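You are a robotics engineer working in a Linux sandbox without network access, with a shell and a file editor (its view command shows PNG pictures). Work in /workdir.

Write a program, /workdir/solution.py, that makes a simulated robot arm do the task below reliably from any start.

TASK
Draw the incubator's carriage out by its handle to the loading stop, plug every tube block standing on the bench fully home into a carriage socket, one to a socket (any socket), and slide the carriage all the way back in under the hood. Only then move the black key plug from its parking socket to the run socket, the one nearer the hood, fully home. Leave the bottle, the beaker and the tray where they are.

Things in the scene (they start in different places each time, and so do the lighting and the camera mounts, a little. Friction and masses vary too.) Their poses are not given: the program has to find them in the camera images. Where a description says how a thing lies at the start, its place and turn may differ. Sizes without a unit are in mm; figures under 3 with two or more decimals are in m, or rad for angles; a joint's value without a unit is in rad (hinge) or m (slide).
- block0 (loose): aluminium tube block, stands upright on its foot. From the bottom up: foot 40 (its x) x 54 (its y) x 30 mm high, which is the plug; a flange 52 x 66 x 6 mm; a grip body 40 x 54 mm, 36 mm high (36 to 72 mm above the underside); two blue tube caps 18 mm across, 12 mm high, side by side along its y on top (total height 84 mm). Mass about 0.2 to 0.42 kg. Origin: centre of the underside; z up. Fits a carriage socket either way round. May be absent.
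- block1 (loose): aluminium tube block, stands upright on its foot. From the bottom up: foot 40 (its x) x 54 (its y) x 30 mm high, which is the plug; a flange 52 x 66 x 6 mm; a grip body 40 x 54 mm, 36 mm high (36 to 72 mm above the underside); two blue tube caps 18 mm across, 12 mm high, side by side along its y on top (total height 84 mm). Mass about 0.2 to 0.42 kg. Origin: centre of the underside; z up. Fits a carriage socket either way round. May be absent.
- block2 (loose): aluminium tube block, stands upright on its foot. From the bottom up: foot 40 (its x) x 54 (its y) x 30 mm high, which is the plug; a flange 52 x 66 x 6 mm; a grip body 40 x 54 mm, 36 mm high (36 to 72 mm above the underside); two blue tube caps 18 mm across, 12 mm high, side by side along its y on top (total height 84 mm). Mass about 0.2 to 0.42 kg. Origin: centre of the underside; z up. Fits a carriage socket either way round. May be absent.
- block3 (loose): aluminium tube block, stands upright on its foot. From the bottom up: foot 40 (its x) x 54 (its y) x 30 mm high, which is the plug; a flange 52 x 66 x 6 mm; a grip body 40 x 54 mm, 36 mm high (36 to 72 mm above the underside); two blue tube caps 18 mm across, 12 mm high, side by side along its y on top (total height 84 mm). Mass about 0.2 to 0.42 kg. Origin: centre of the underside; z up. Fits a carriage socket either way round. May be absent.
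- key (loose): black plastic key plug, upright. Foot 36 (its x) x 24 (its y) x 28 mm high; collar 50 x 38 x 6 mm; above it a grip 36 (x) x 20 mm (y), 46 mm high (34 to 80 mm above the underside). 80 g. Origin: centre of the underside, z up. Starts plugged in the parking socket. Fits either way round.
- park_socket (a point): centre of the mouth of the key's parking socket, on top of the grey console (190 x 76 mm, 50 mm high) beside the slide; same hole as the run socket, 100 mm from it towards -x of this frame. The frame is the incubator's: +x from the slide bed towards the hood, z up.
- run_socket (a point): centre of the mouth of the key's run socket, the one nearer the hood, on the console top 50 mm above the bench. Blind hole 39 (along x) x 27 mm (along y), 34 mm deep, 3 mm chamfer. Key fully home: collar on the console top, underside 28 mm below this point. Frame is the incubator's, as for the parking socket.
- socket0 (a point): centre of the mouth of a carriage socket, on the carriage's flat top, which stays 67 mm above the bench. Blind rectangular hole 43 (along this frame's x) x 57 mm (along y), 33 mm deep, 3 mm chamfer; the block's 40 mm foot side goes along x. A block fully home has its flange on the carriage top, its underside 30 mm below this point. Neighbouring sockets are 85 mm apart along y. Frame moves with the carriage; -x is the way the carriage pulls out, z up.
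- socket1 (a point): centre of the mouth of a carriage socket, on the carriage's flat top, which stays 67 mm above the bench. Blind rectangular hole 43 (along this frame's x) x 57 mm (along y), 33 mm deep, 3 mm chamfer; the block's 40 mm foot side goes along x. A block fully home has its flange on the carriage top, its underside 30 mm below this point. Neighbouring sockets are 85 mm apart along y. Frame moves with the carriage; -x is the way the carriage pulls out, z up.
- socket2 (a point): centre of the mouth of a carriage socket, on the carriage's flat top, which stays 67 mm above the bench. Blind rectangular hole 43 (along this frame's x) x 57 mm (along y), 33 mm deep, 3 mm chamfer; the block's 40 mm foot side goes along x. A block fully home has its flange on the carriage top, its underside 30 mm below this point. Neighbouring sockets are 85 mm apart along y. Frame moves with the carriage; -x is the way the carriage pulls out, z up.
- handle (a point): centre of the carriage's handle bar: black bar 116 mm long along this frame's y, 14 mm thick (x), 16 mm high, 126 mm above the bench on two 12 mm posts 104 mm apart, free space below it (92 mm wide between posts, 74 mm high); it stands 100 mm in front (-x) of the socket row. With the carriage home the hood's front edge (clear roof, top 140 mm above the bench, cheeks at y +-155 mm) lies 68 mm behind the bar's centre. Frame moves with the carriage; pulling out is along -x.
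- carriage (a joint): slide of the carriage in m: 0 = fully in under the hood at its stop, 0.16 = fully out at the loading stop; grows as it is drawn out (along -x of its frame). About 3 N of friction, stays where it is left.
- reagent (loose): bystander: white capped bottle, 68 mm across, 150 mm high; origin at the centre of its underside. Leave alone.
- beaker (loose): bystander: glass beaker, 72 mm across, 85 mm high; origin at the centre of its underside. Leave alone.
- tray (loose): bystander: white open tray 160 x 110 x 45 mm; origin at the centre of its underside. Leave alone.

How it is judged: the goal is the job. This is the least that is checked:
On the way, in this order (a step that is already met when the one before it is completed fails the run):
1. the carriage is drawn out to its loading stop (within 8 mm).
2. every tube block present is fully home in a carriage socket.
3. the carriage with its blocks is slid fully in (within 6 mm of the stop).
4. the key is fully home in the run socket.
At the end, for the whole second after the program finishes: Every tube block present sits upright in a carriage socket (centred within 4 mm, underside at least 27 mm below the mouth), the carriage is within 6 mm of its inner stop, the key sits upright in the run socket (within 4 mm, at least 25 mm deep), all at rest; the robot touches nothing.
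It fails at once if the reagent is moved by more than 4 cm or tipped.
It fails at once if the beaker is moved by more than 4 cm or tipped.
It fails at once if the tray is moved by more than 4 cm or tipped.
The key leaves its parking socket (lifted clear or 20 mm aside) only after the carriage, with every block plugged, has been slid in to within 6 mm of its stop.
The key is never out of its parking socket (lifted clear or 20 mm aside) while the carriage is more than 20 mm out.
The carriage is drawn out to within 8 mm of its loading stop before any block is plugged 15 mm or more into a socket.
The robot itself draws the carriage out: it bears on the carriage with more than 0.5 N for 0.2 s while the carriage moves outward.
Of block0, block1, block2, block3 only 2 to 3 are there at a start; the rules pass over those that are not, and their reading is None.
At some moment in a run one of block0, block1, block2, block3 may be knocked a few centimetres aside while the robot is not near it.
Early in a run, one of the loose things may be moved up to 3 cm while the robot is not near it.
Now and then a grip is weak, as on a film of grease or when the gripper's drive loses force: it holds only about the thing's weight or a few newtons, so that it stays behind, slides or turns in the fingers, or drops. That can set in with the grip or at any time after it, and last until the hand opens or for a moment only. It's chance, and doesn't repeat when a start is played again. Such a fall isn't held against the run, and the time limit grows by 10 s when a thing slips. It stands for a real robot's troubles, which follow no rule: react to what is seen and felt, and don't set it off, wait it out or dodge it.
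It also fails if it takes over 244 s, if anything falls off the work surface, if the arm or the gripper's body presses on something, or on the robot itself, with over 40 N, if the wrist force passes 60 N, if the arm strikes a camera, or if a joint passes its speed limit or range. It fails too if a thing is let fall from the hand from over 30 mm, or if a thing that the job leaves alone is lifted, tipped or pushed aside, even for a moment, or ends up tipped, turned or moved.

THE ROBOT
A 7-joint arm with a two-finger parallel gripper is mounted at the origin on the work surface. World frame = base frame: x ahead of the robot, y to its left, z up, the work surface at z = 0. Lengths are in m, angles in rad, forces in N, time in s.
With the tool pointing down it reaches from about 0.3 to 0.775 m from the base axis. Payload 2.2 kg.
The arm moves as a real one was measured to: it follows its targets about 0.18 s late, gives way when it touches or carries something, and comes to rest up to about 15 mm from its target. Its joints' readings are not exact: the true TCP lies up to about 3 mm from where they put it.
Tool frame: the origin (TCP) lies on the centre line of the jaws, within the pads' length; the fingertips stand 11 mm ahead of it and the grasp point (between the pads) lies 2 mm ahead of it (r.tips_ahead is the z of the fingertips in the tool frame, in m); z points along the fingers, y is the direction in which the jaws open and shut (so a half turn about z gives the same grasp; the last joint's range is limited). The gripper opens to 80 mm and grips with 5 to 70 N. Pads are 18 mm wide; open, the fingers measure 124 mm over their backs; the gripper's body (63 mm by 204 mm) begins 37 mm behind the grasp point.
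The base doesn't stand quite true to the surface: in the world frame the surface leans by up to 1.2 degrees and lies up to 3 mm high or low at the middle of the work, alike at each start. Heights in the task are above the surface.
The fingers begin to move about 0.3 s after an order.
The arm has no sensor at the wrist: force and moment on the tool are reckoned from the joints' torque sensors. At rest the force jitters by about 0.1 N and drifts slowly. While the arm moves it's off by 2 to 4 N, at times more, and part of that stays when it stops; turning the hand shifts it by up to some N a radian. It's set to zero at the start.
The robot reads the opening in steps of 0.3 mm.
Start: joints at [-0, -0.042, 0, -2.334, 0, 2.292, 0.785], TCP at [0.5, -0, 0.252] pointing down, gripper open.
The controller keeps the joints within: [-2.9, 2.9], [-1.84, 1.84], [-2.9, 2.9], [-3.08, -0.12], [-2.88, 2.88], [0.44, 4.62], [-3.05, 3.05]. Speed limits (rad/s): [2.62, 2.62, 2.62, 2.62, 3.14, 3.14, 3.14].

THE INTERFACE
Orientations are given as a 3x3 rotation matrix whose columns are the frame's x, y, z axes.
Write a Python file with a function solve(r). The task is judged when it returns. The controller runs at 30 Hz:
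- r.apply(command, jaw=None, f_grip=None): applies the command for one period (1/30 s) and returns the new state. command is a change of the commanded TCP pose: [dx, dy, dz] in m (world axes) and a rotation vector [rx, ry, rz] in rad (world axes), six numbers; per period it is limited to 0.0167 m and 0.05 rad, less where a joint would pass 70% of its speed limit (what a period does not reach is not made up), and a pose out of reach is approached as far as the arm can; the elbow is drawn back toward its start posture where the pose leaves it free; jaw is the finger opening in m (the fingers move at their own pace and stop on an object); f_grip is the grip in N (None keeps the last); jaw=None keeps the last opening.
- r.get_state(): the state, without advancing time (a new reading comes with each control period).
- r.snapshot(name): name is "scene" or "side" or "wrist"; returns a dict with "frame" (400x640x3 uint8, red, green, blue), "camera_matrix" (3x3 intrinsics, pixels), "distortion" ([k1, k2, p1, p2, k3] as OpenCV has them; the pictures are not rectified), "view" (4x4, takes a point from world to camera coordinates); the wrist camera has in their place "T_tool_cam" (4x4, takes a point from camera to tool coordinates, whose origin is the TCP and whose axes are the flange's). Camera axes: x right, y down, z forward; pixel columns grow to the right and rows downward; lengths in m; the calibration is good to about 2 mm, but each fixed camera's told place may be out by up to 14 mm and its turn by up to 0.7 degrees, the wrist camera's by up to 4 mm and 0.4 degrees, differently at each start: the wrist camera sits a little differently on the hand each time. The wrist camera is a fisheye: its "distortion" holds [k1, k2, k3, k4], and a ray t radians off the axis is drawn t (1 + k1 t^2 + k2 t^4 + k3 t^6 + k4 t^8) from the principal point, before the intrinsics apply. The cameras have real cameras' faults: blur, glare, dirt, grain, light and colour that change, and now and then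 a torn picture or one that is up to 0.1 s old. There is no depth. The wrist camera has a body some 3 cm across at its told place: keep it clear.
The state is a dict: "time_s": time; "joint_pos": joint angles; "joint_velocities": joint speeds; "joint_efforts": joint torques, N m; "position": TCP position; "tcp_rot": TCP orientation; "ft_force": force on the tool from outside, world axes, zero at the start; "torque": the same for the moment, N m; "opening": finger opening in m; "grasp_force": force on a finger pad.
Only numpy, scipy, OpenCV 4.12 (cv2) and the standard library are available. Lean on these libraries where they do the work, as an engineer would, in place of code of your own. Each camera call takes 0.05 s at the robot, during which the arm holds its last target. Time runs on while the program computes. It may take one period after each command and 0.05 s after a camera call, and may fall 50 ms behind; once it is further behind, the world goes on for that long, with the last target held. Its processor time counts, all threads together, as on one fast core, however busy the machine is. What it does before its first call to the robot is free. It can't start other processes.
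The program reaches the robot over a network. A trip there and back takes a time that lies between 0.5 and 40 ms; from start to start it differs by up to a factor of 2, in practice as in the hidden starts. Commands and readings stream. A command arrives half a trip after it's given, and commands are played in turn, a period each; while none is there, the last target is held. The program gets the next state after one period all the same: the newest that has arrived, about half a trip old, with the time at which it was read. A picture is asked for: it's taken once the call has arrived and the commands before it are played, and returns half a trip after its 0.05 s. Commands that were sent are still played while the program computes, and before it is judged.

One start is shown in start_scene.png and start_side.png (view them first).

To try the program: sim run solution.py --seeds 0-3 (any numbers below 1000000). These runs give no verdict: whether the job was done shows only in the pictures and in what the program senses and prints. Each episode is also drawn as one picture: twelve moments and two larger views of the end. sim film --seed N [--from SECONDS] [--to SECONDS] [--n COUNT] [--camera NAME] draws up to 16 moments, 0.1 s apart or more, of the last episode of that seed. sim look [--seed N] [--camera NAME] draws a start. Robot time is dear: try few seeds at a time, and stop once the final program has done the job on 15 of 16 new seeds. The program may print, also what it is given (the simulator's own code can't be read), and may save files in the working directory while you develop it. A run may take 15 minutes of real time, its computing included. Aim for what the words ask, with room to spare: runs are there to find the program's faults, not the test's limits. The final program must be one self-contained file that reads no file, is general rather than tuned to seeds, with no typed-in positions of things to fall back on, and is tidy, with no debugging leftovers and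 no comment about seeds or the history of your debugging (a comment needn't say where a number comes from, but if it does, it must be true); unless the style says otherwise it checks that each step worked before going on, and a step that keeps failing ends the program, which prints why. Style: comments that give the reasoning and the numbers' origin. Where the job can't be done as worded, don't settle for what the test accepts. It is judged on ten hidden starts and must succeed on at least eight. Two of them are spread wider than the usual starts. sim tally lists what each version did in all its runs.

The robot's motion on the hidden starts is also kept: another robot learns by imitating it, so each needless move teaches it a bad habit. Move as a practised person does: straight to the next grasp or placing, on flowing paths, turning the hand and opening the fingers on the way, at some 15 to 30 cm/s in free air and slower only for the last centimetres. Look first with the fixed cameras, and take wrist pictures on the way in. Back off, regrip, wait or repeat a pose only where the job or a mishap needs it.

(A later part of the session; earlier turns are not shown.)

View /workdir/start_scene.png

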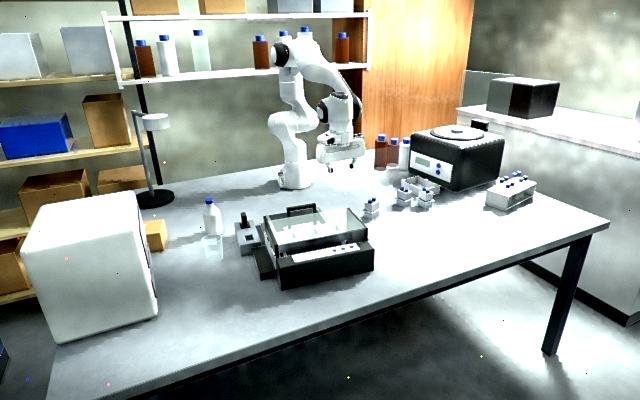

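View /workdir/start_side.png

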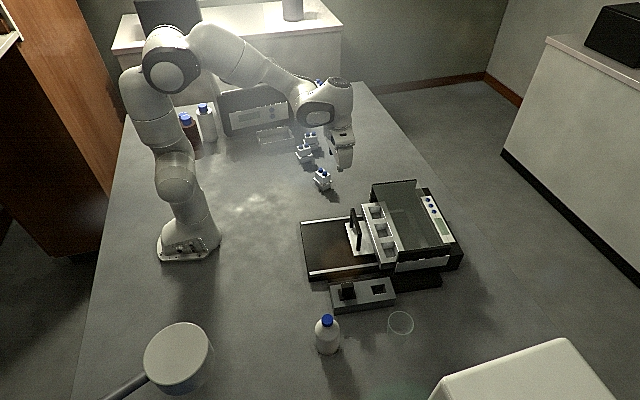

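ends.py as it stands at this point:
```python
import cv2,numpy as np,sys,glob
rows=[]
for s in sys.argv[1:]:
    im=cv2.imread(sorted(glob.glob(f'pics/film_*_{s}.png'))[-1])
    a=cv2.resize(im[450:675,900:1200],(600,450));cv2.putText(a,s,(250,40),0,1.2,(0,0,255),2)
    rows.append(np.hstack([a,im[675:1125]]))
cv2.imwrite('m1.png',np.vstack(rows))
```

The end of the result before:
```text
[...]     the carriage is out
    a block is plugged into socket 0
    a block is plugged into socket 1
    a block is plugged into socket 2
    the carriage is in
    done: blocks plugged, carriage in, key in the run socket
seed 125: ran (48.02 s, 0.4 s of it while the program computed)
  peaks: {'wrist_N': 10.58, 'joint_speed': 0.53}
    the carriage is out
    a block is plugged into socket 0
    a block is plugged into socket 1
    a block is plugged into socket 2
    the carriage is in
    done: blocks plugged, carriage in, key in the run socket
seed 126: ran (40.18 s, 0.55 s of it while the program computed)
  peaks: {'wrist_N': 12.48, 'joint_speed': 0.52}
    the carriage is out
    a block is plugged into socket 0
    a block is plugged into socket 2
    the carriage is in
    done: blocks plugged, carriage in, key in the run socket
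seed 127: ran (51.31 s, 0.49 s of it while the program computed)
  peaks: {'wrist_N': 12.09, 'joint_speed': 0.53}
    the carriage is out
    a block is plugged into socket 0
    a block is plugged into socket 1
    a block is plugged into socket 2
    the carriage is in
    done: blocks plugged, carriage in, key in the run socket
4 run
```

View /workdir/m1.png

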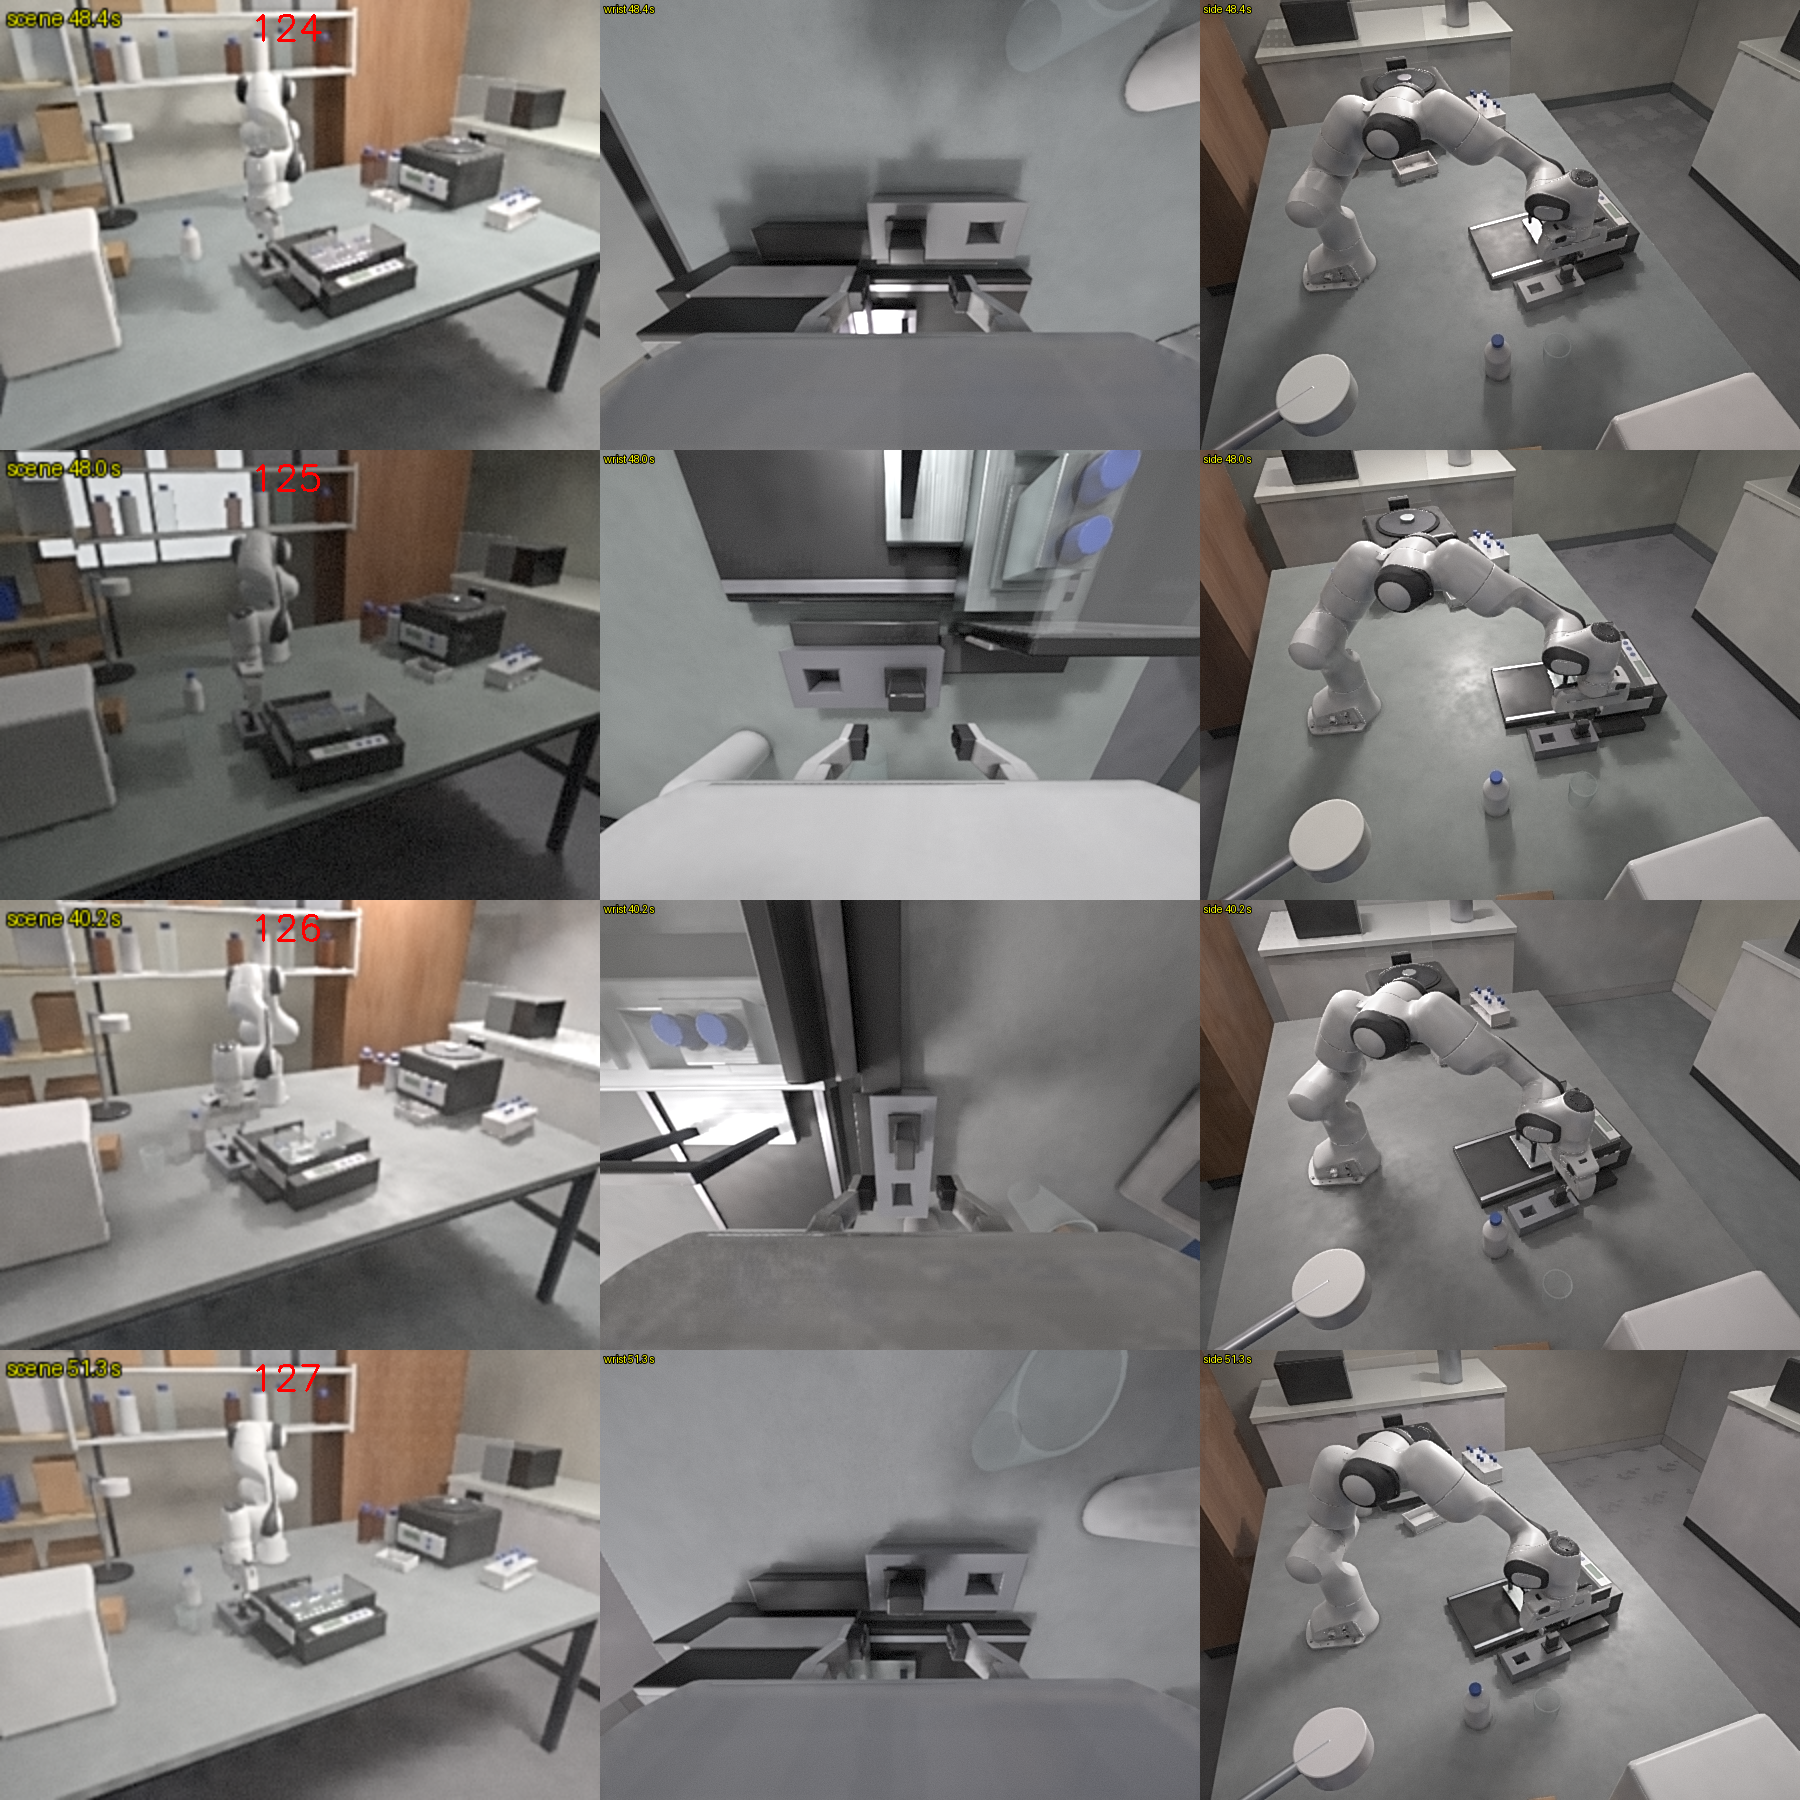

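```bash
cd /workdir; export OPENBLAS_NUM_THREADS=1; sim run solution.py --seeds 128-131 | sed 's/ (forces smoothed.*limit)//' | grep -v -e drawn -e printed; python3 ends.py 128 129 130 131
```

View /workdir/m1.png

```text
seed 128: ran (47.48 s, 0.33 s of it while the program computed)
  peaks: {'wrist_N': 10.86, 'joint_speed': 0.56}
    the carriage is out
    a block is 30 mm from where it was last seen
    a block is plugged into socket 0
    a block is plugged into socket 1
    a block is plugged into socket 2
    the carriage is in
    done: blocks plugged, carriage in, key in the run socket
seed 129: ran (38.24 s, 0.26 s of it while the program computed)
  peaks: {'wrist_N': 11.01, 'joint_speed': 0.53}
    the carriage is out
    a block is plugged into socket 0
    a block is plugged into socket 2
    the carriage is in
    done: blocks plugged, carriage in, key in the run socket
seed 130: ran (38.04 s, 0.34 s of it while the program computed)
  peaks: {'wrist_N': 12.4, 'joint_speed': 0.54}
    the carriage is out
    a block is plugged into socket 0
    a block is plugged into socket 2
    the carriage is in
    done: blocks plugged, carriage in, key in the run socket
seed 131: ran (46.94 s, 0.37 s of it while the program computed)
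  peaks: {'wrist_N': 11.7, 'joint_speed': 0.6}
    the carriage is out
    a block is plugged into socket 0
    a block is plugged into socket 1
    a block is plugged into socket 2
    the carriage is in
    done: blocks plugged, carriage in, key in the run socket
4 run
```

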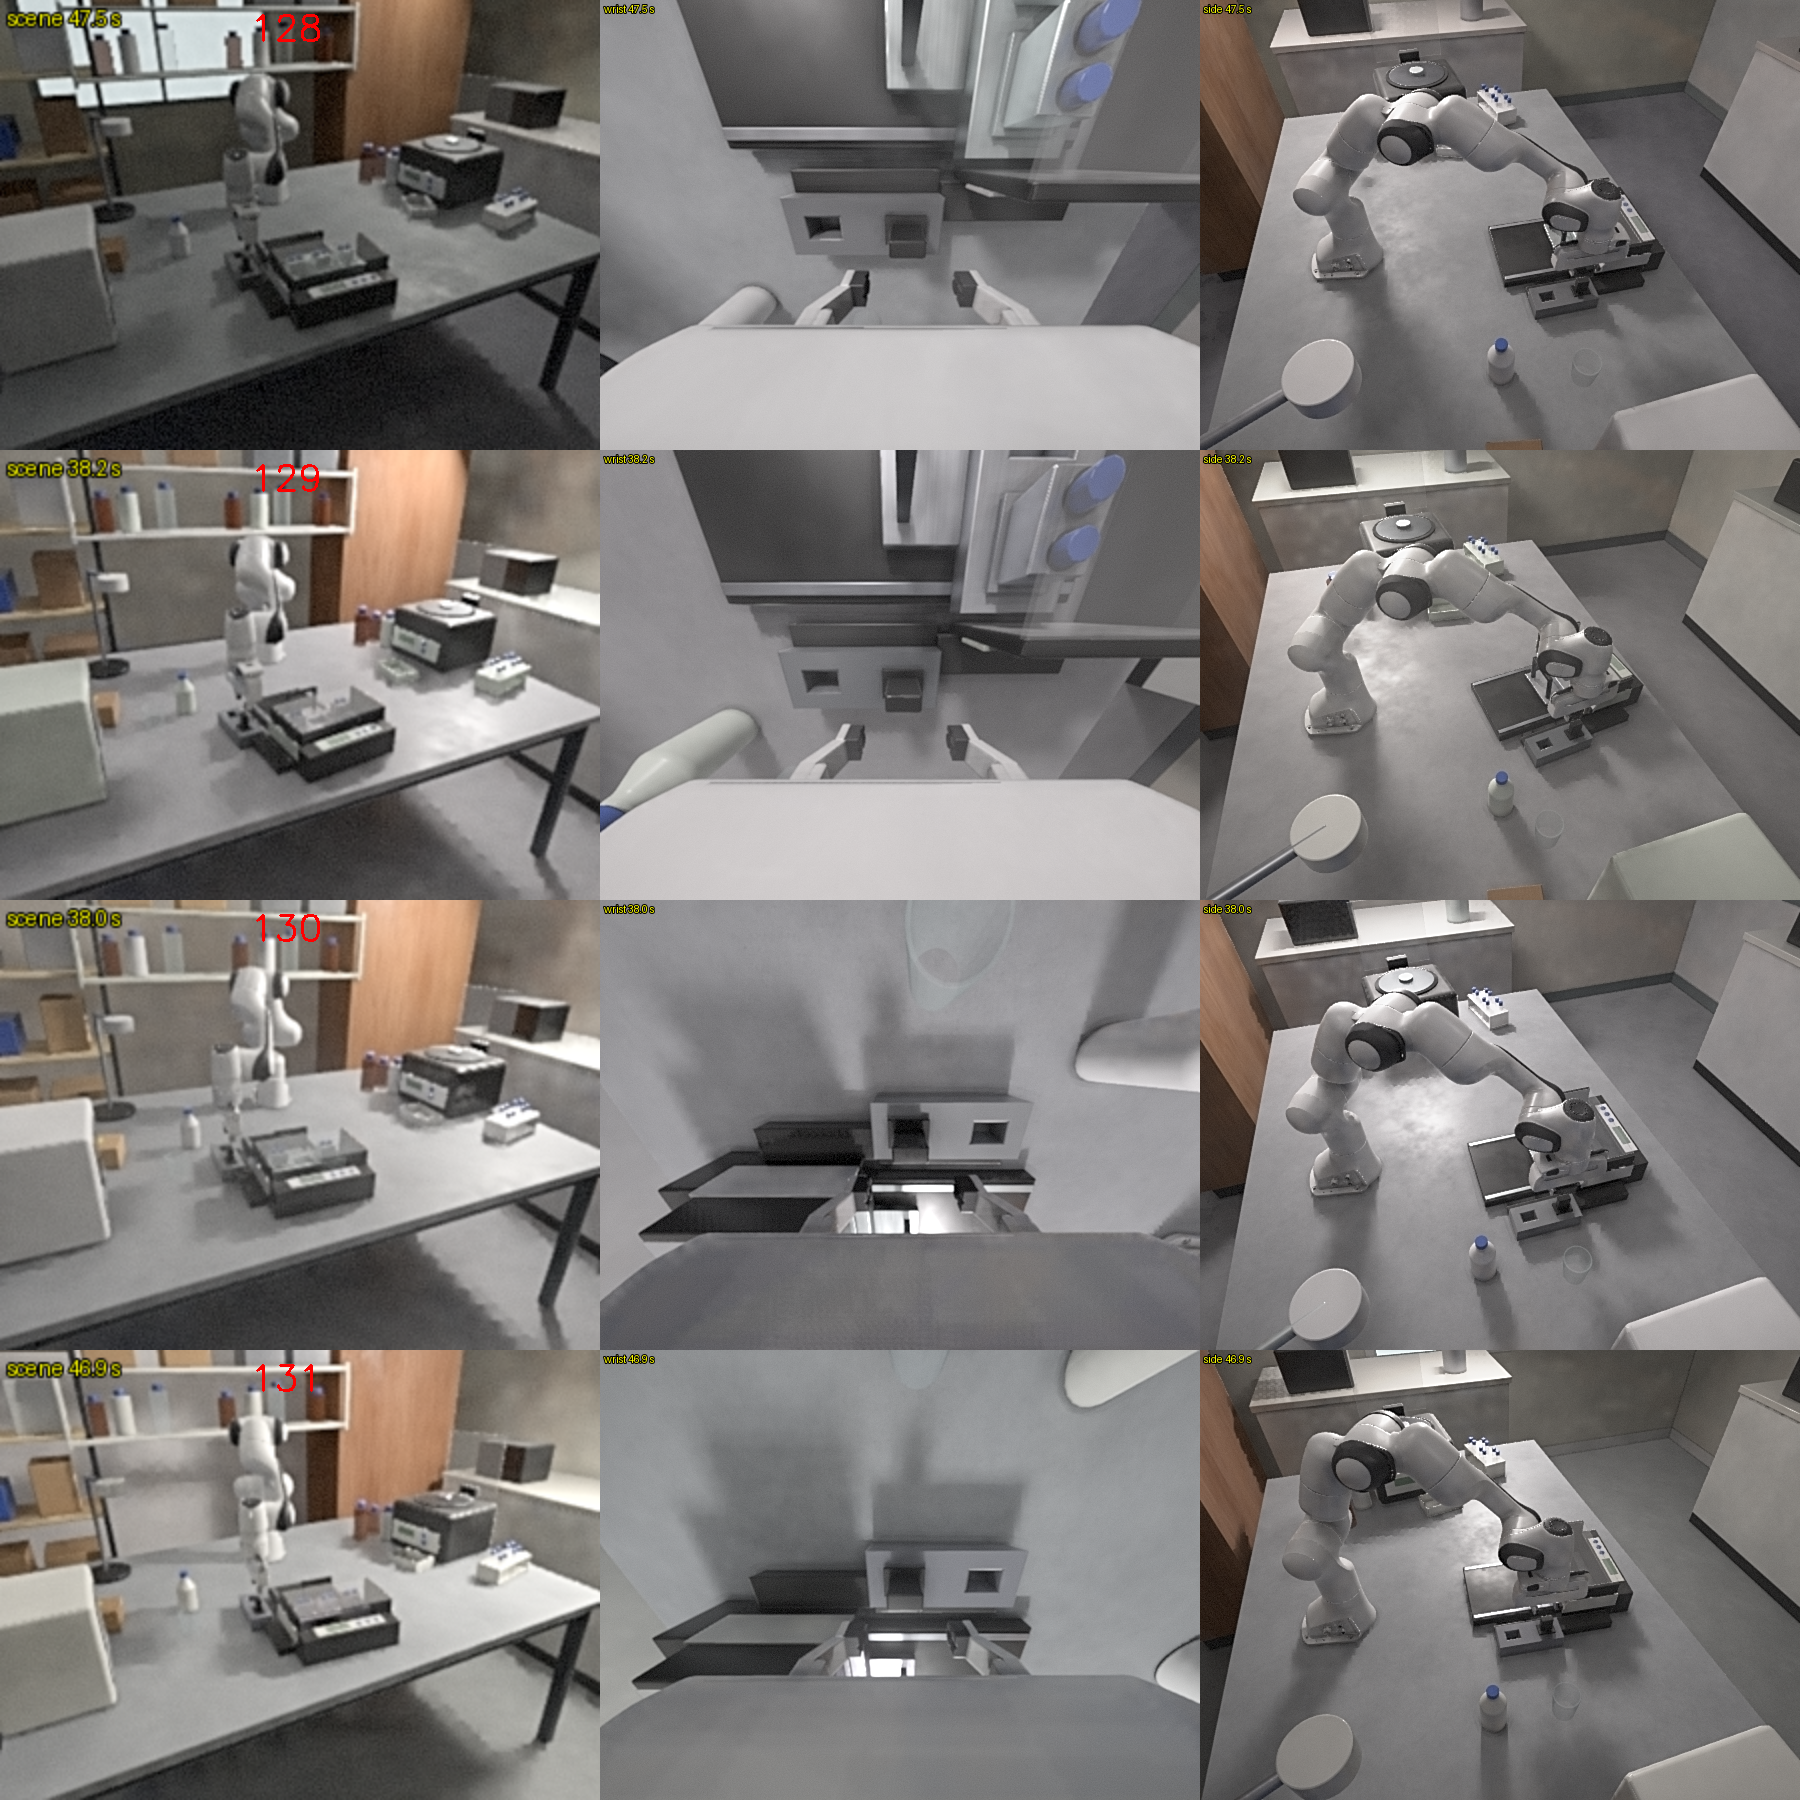

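```bash
cd /workdir; export OPENBLAS_NUM_THREADS=1; sim run solution.py --seeds 132-135 | sed 's/ (forces smoothed.*limit)//' | grep -v -e drawn -e printed; python3 ends.py 132 133 134 135
```

View /workdir/m1.png

```text
seed 132: ran (47.45 s, 0.53 s of it while the program computed)
  peaks: {'wrist_N': 11.04, 'joint_speed': 0.51}
    the carriage is out
    a block is 23 mm from where it was last seen
    a block is plugged into socket 0
    a block is plugged into socket 1
    a block is plugged into socket 2
    the carriage is in
    done: blocks plugged, carriage in, key in the run socket
seed 133: ran (48.57 s, 1.02 s of it while the program computed)
  peaks: {'wrist_N': 11.15, 'joint_speed': 0.45}
    the carriage is out
    a block is plugged into socket 0
    a block is 27 mm from where it was last seen
    a block is plugged into socket 2
    the carriage is in
    the key slipped
    done: blocks plugged, carriage in, key in the run socket
seed 134: ran (47.03 s, 0.45 s of it while the program computed)
  peaks: {'wrist_N': 11.33, 'joint_speed': 0.56}
    the carriage is out
    a block is 55 mm from where it was last seen
    a block is plugged into socket 0
    a block is plugged into socket 1
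    a block is plugged into socket 2
    the carriage is in
    done: blocks plugged, carriage in, key in the run socket
seed 135: ran (48.84 s, 0.44 s of it while the program computed)
  peaks: {'wrist_N': 11.44, 'joint_speed': 0.39}
    the carriage is out
    a block is plugged into socket 0
    a block is plugged into socket 1
    a block is plugged into socket 2
    the carriage is in
    done: blocks plugged, carriage in, key in the run socket
4 run
```

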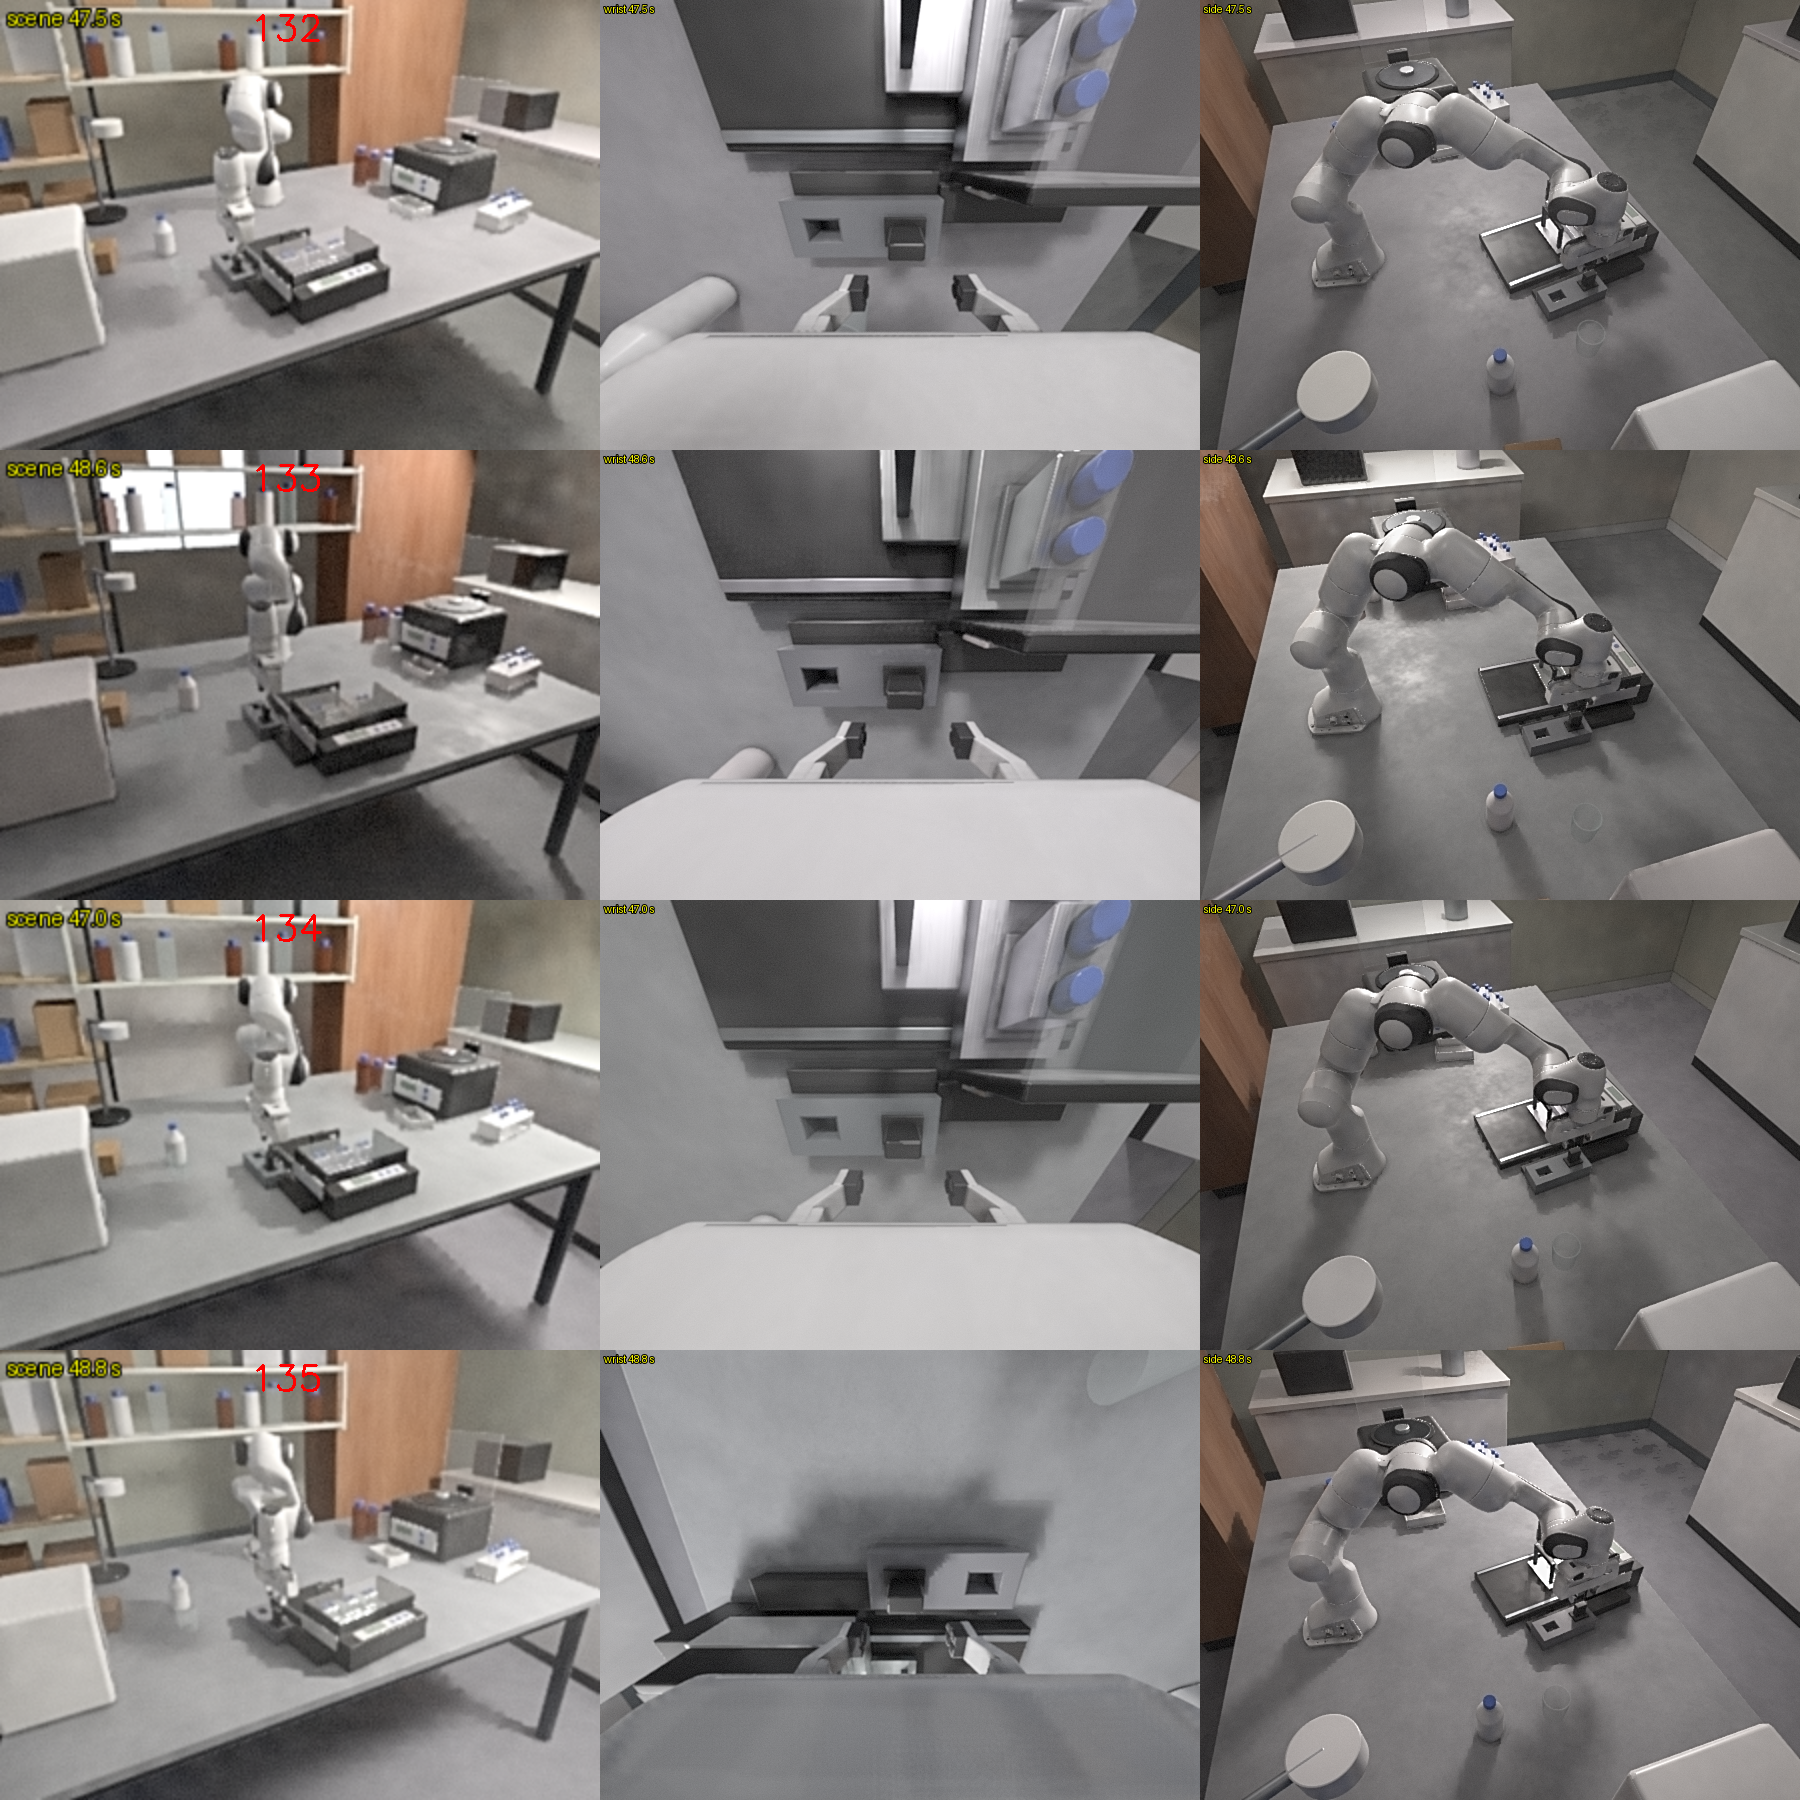

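```bash
cd /workdir; export OPENBLAS_NUM_THREADS=1; md5sum solution.py; sim tally | tail -25; sim film --seed 133 --from 33 --to 48 --n 16 --camera wrist
```

```text
a65e8509591b618bb77546c97275b4a0  solution.py
versions 1-16: 54 runs
version 17, inj21.py: 1 runs, on seeds 21; peak wrist force 19 N, highest fall 108 mm, largest shift of a thing to be left alone 0 mm
version 18, inj21.py: 1 runs, on seeds 21; peak wrist force 12 N, highest fall 97 mm, largest shift of a thing to be left alone 0 mm
version 19, inj23.py: 1 runs, on seeds 23; peak wrist force 12 N, highest fall 54 mm, largest shift of a thing to be left alone 0 mm
version 20, solution.py: 4 runs, on seeds 100-103; peak wrist force 13 N, highest fall 0 mm, largest shift of a thing to be left alone 0 mm
version 21, dev.py: 1 runs, on seeds 102; peak wrist force 11 N, highest fall 0 mm, largest shift of a thing to be left alone 0 mm
version 22, solution.py: 8 runs, on seeds 104-111; peak wrist force 12 N, highest fall 32 mm, largest shift of a thing to be left alone 16 mm
version 23, dev.py: 2 runs, on seeds 109-110; peak wrist force 11 N, highest fall 0 mm, largest shift of a thing to be left alone 0 mm
version 24, inj24.py: 1 runs, on seeds 24; peak wrist force 11 N, highest fall 0 mm, largest shift of a thing to be left alone 0 mm
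version 25, inj25.py: 1 runs, on seeds 25; peak wrist force 13 N, highest fall 0 mm, largest shift of a thing to be left alone 0 mm
version 26, solution.py: 8 runs, on seeds 112-119; peak wrist force 13 N, highest fall 0 mm, largest shift of a thing to be left alone 0 mm
version 27, solution.py: 5 runs, on seeds 118,120-123; peak wrist force 13 N, highest fall 0 mm, largest shift of a thing to be left alone 0 mm
version 28, solution.py as it stands: 12 runs, on seeds 124-135; peak wrist force 12 N, highest fall 0 mm, largest shift of a thing to be left alone 0 mm
picture: /workdir/pics/part_8_133.png
```

View /workdir/pics/part_8_133.png

```bash
cd /workdir; export OPENBLAS_NUM_THREADS=1; sim run solution.py --seeds 136-139 | sed 's/ (forces smoothed.*limit)//' | grep -v -e drawn -e printed; python3 ends.py 136 137 138 139; sim tally | tail -1
```

View /workdir/m1.png

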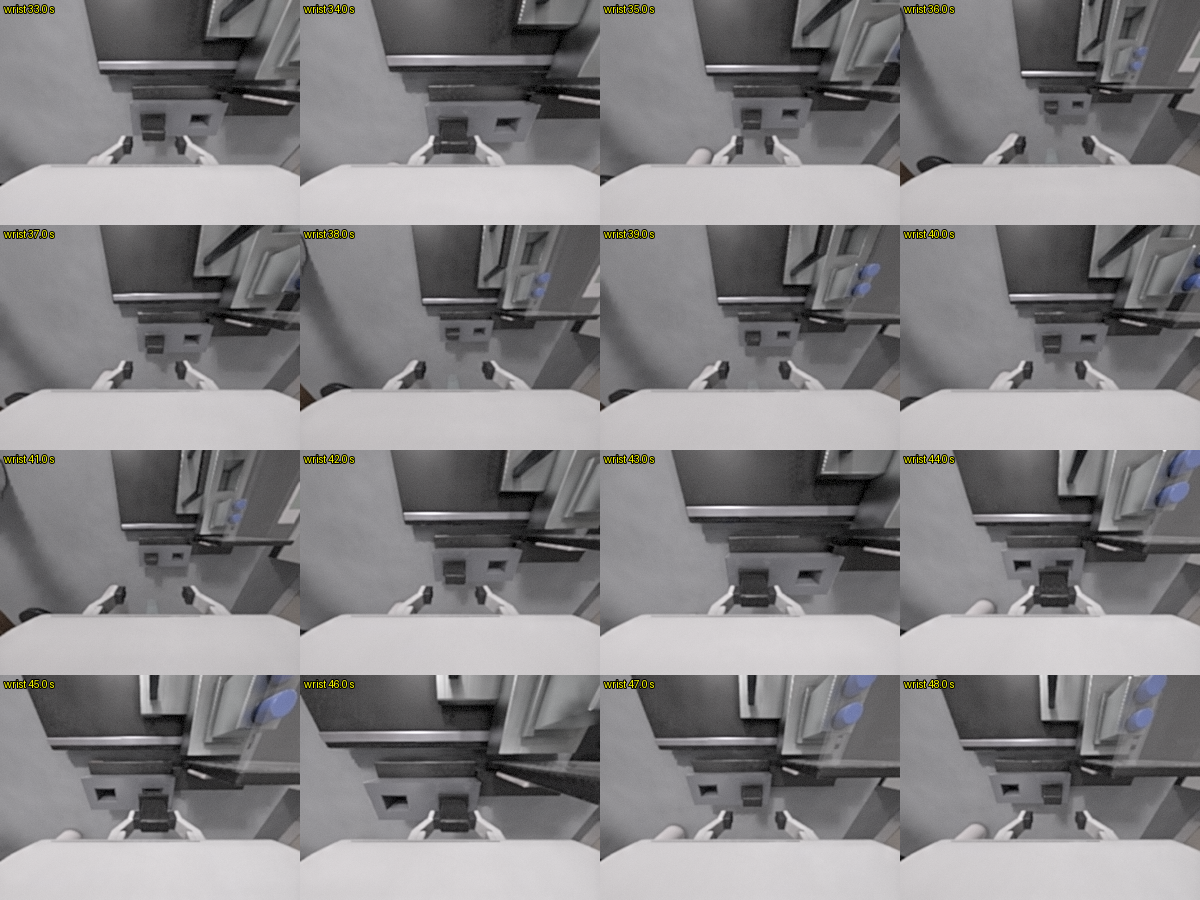

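```text
seed 136: ran (56.2 s, 0.97 s of it while the program computed)
  peaks: {'wrist_N': 12.31, 'joint_speed': 0.47}
    the carriage is out
    caught on the socket's rim
    caught on the socket's rim
    a block is plugged into socket 0
    a block is plugged into socket 1
    a block is plugged into socket 2
    the carriage is in
    done: blocks plugged, carriage in, key in the run socket
seed 137: ran (37.57 s, 0.44 s of it while the program computed)
  peaks: {'wrist_N': 11.5, 'joint_speed': 0.54}
    the carriage is out
    a block is plugged into socket 0
    a block is plugged into socket 2
    the carriage is in
    done: blocks plugged, carriage in, key in the run socket
seed 138: ran (47.46 s, 0.25 s of it while the program computed)
  peaks: {'wrist_N': 11.07, 'joint_speed': 0.38}
    the carriage is out
    a block is plugged into socket 0
    a block is plugged into socket 1
    a block is plugged into socket 2
    the carriage is in
    done: blocks plugged, carriage in, key in the run socket
seed 139: ran (45.5 s, 0.39 s of it while the program computed)
  peaks: {'wrist_N': 11.05, 'joint_speed': 0.43}
    the carriage is out
    a block is plugged into socket 0
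    a block is plugged into socket 1
    a block is plugged into socket 2
    the carriage is in
    done: blocks plugged, carriage in, key in the run socket
4 run
version 28, solution.py as it stands: 16 runs, on seeds 124-139; peak wrist force 12 N, highest fall 0 mm, largest shift of a thing to be left alone 0 mm
```

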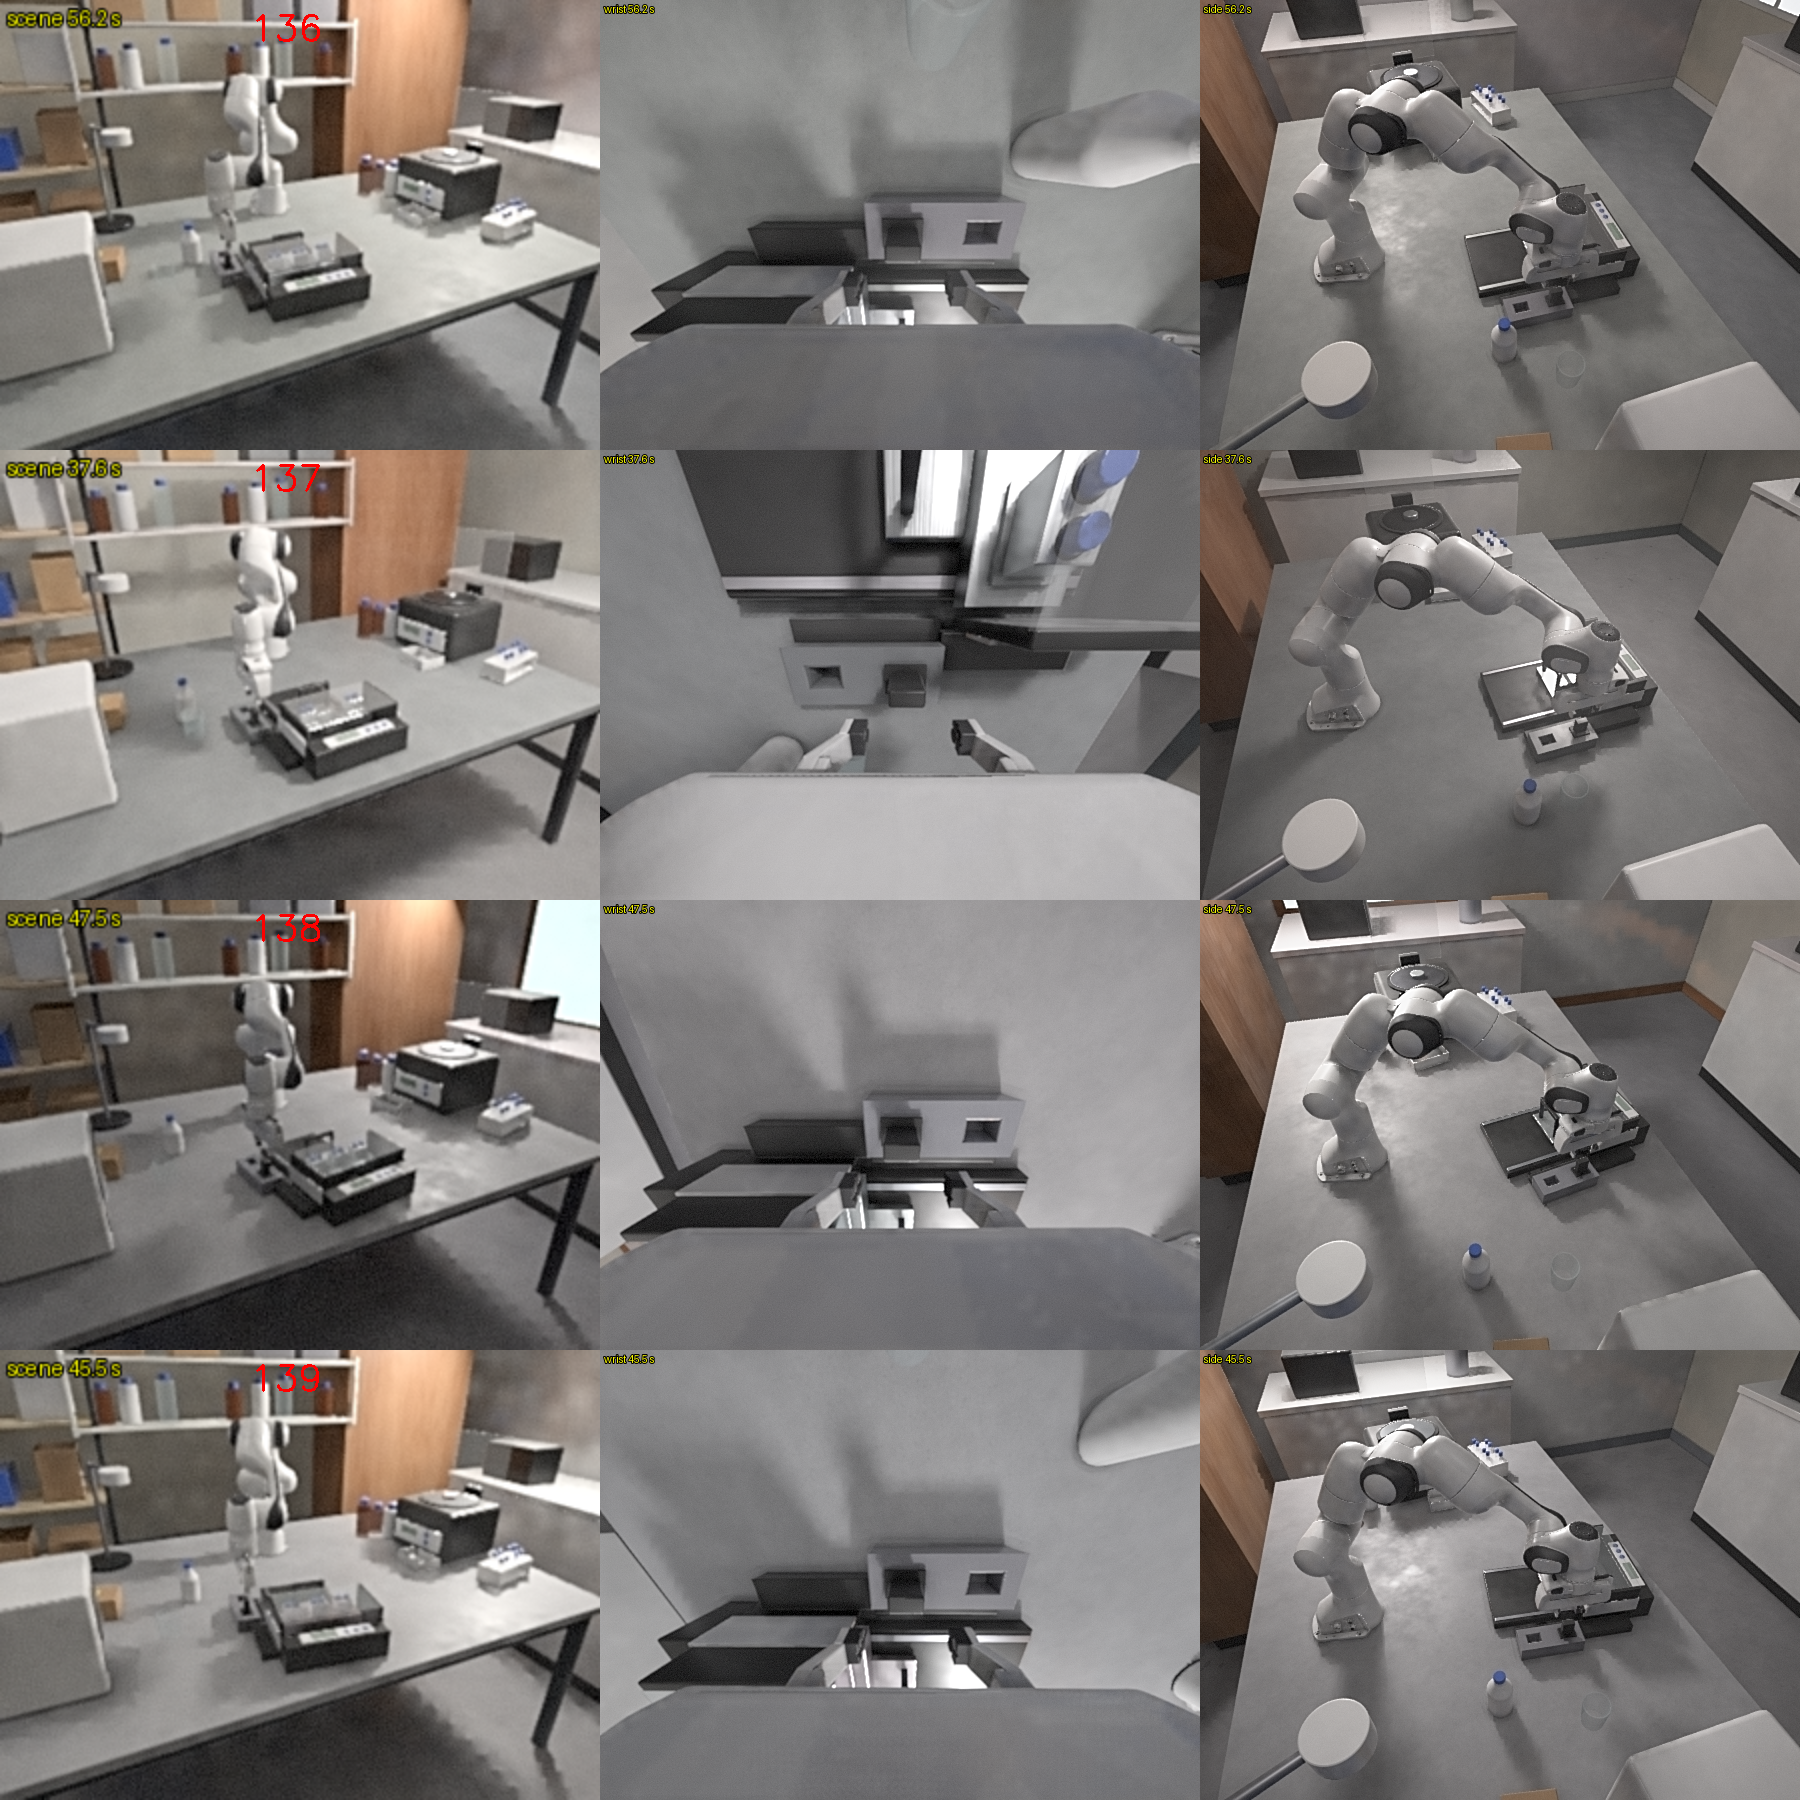

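```bash
cd /workdir; md5sum solution.py; python3 -m py_compile solution.py && echo compiles; grep -n -i -E 'seed|#DEV|debug|open\(|pickle' solution.py; grep -n -E '^(import|from) ' solution.py; ls pics | grep -E '_(10[4-9]|11[01])\.' 
```

```text
a65e8509591b618bb77546c97275b4a0  solution.py
compiles
12:import itertools
13:import time
15:import cv2
16:import numpy as np
17:from scipy.linalg import block_diag
18:from scipy.optimize import linear_sum_assignment
19:from scipy.spatial.transform import Rotation
film_66_104.png
film_66_105.png
film_66_106.png
film_66_107.png
film_70_108.png
film_70_109.png
film_70_110.png
film_70_111.png
film_72_109.png
film_72_110.png
part_1_110.png
part_2_110.png
```

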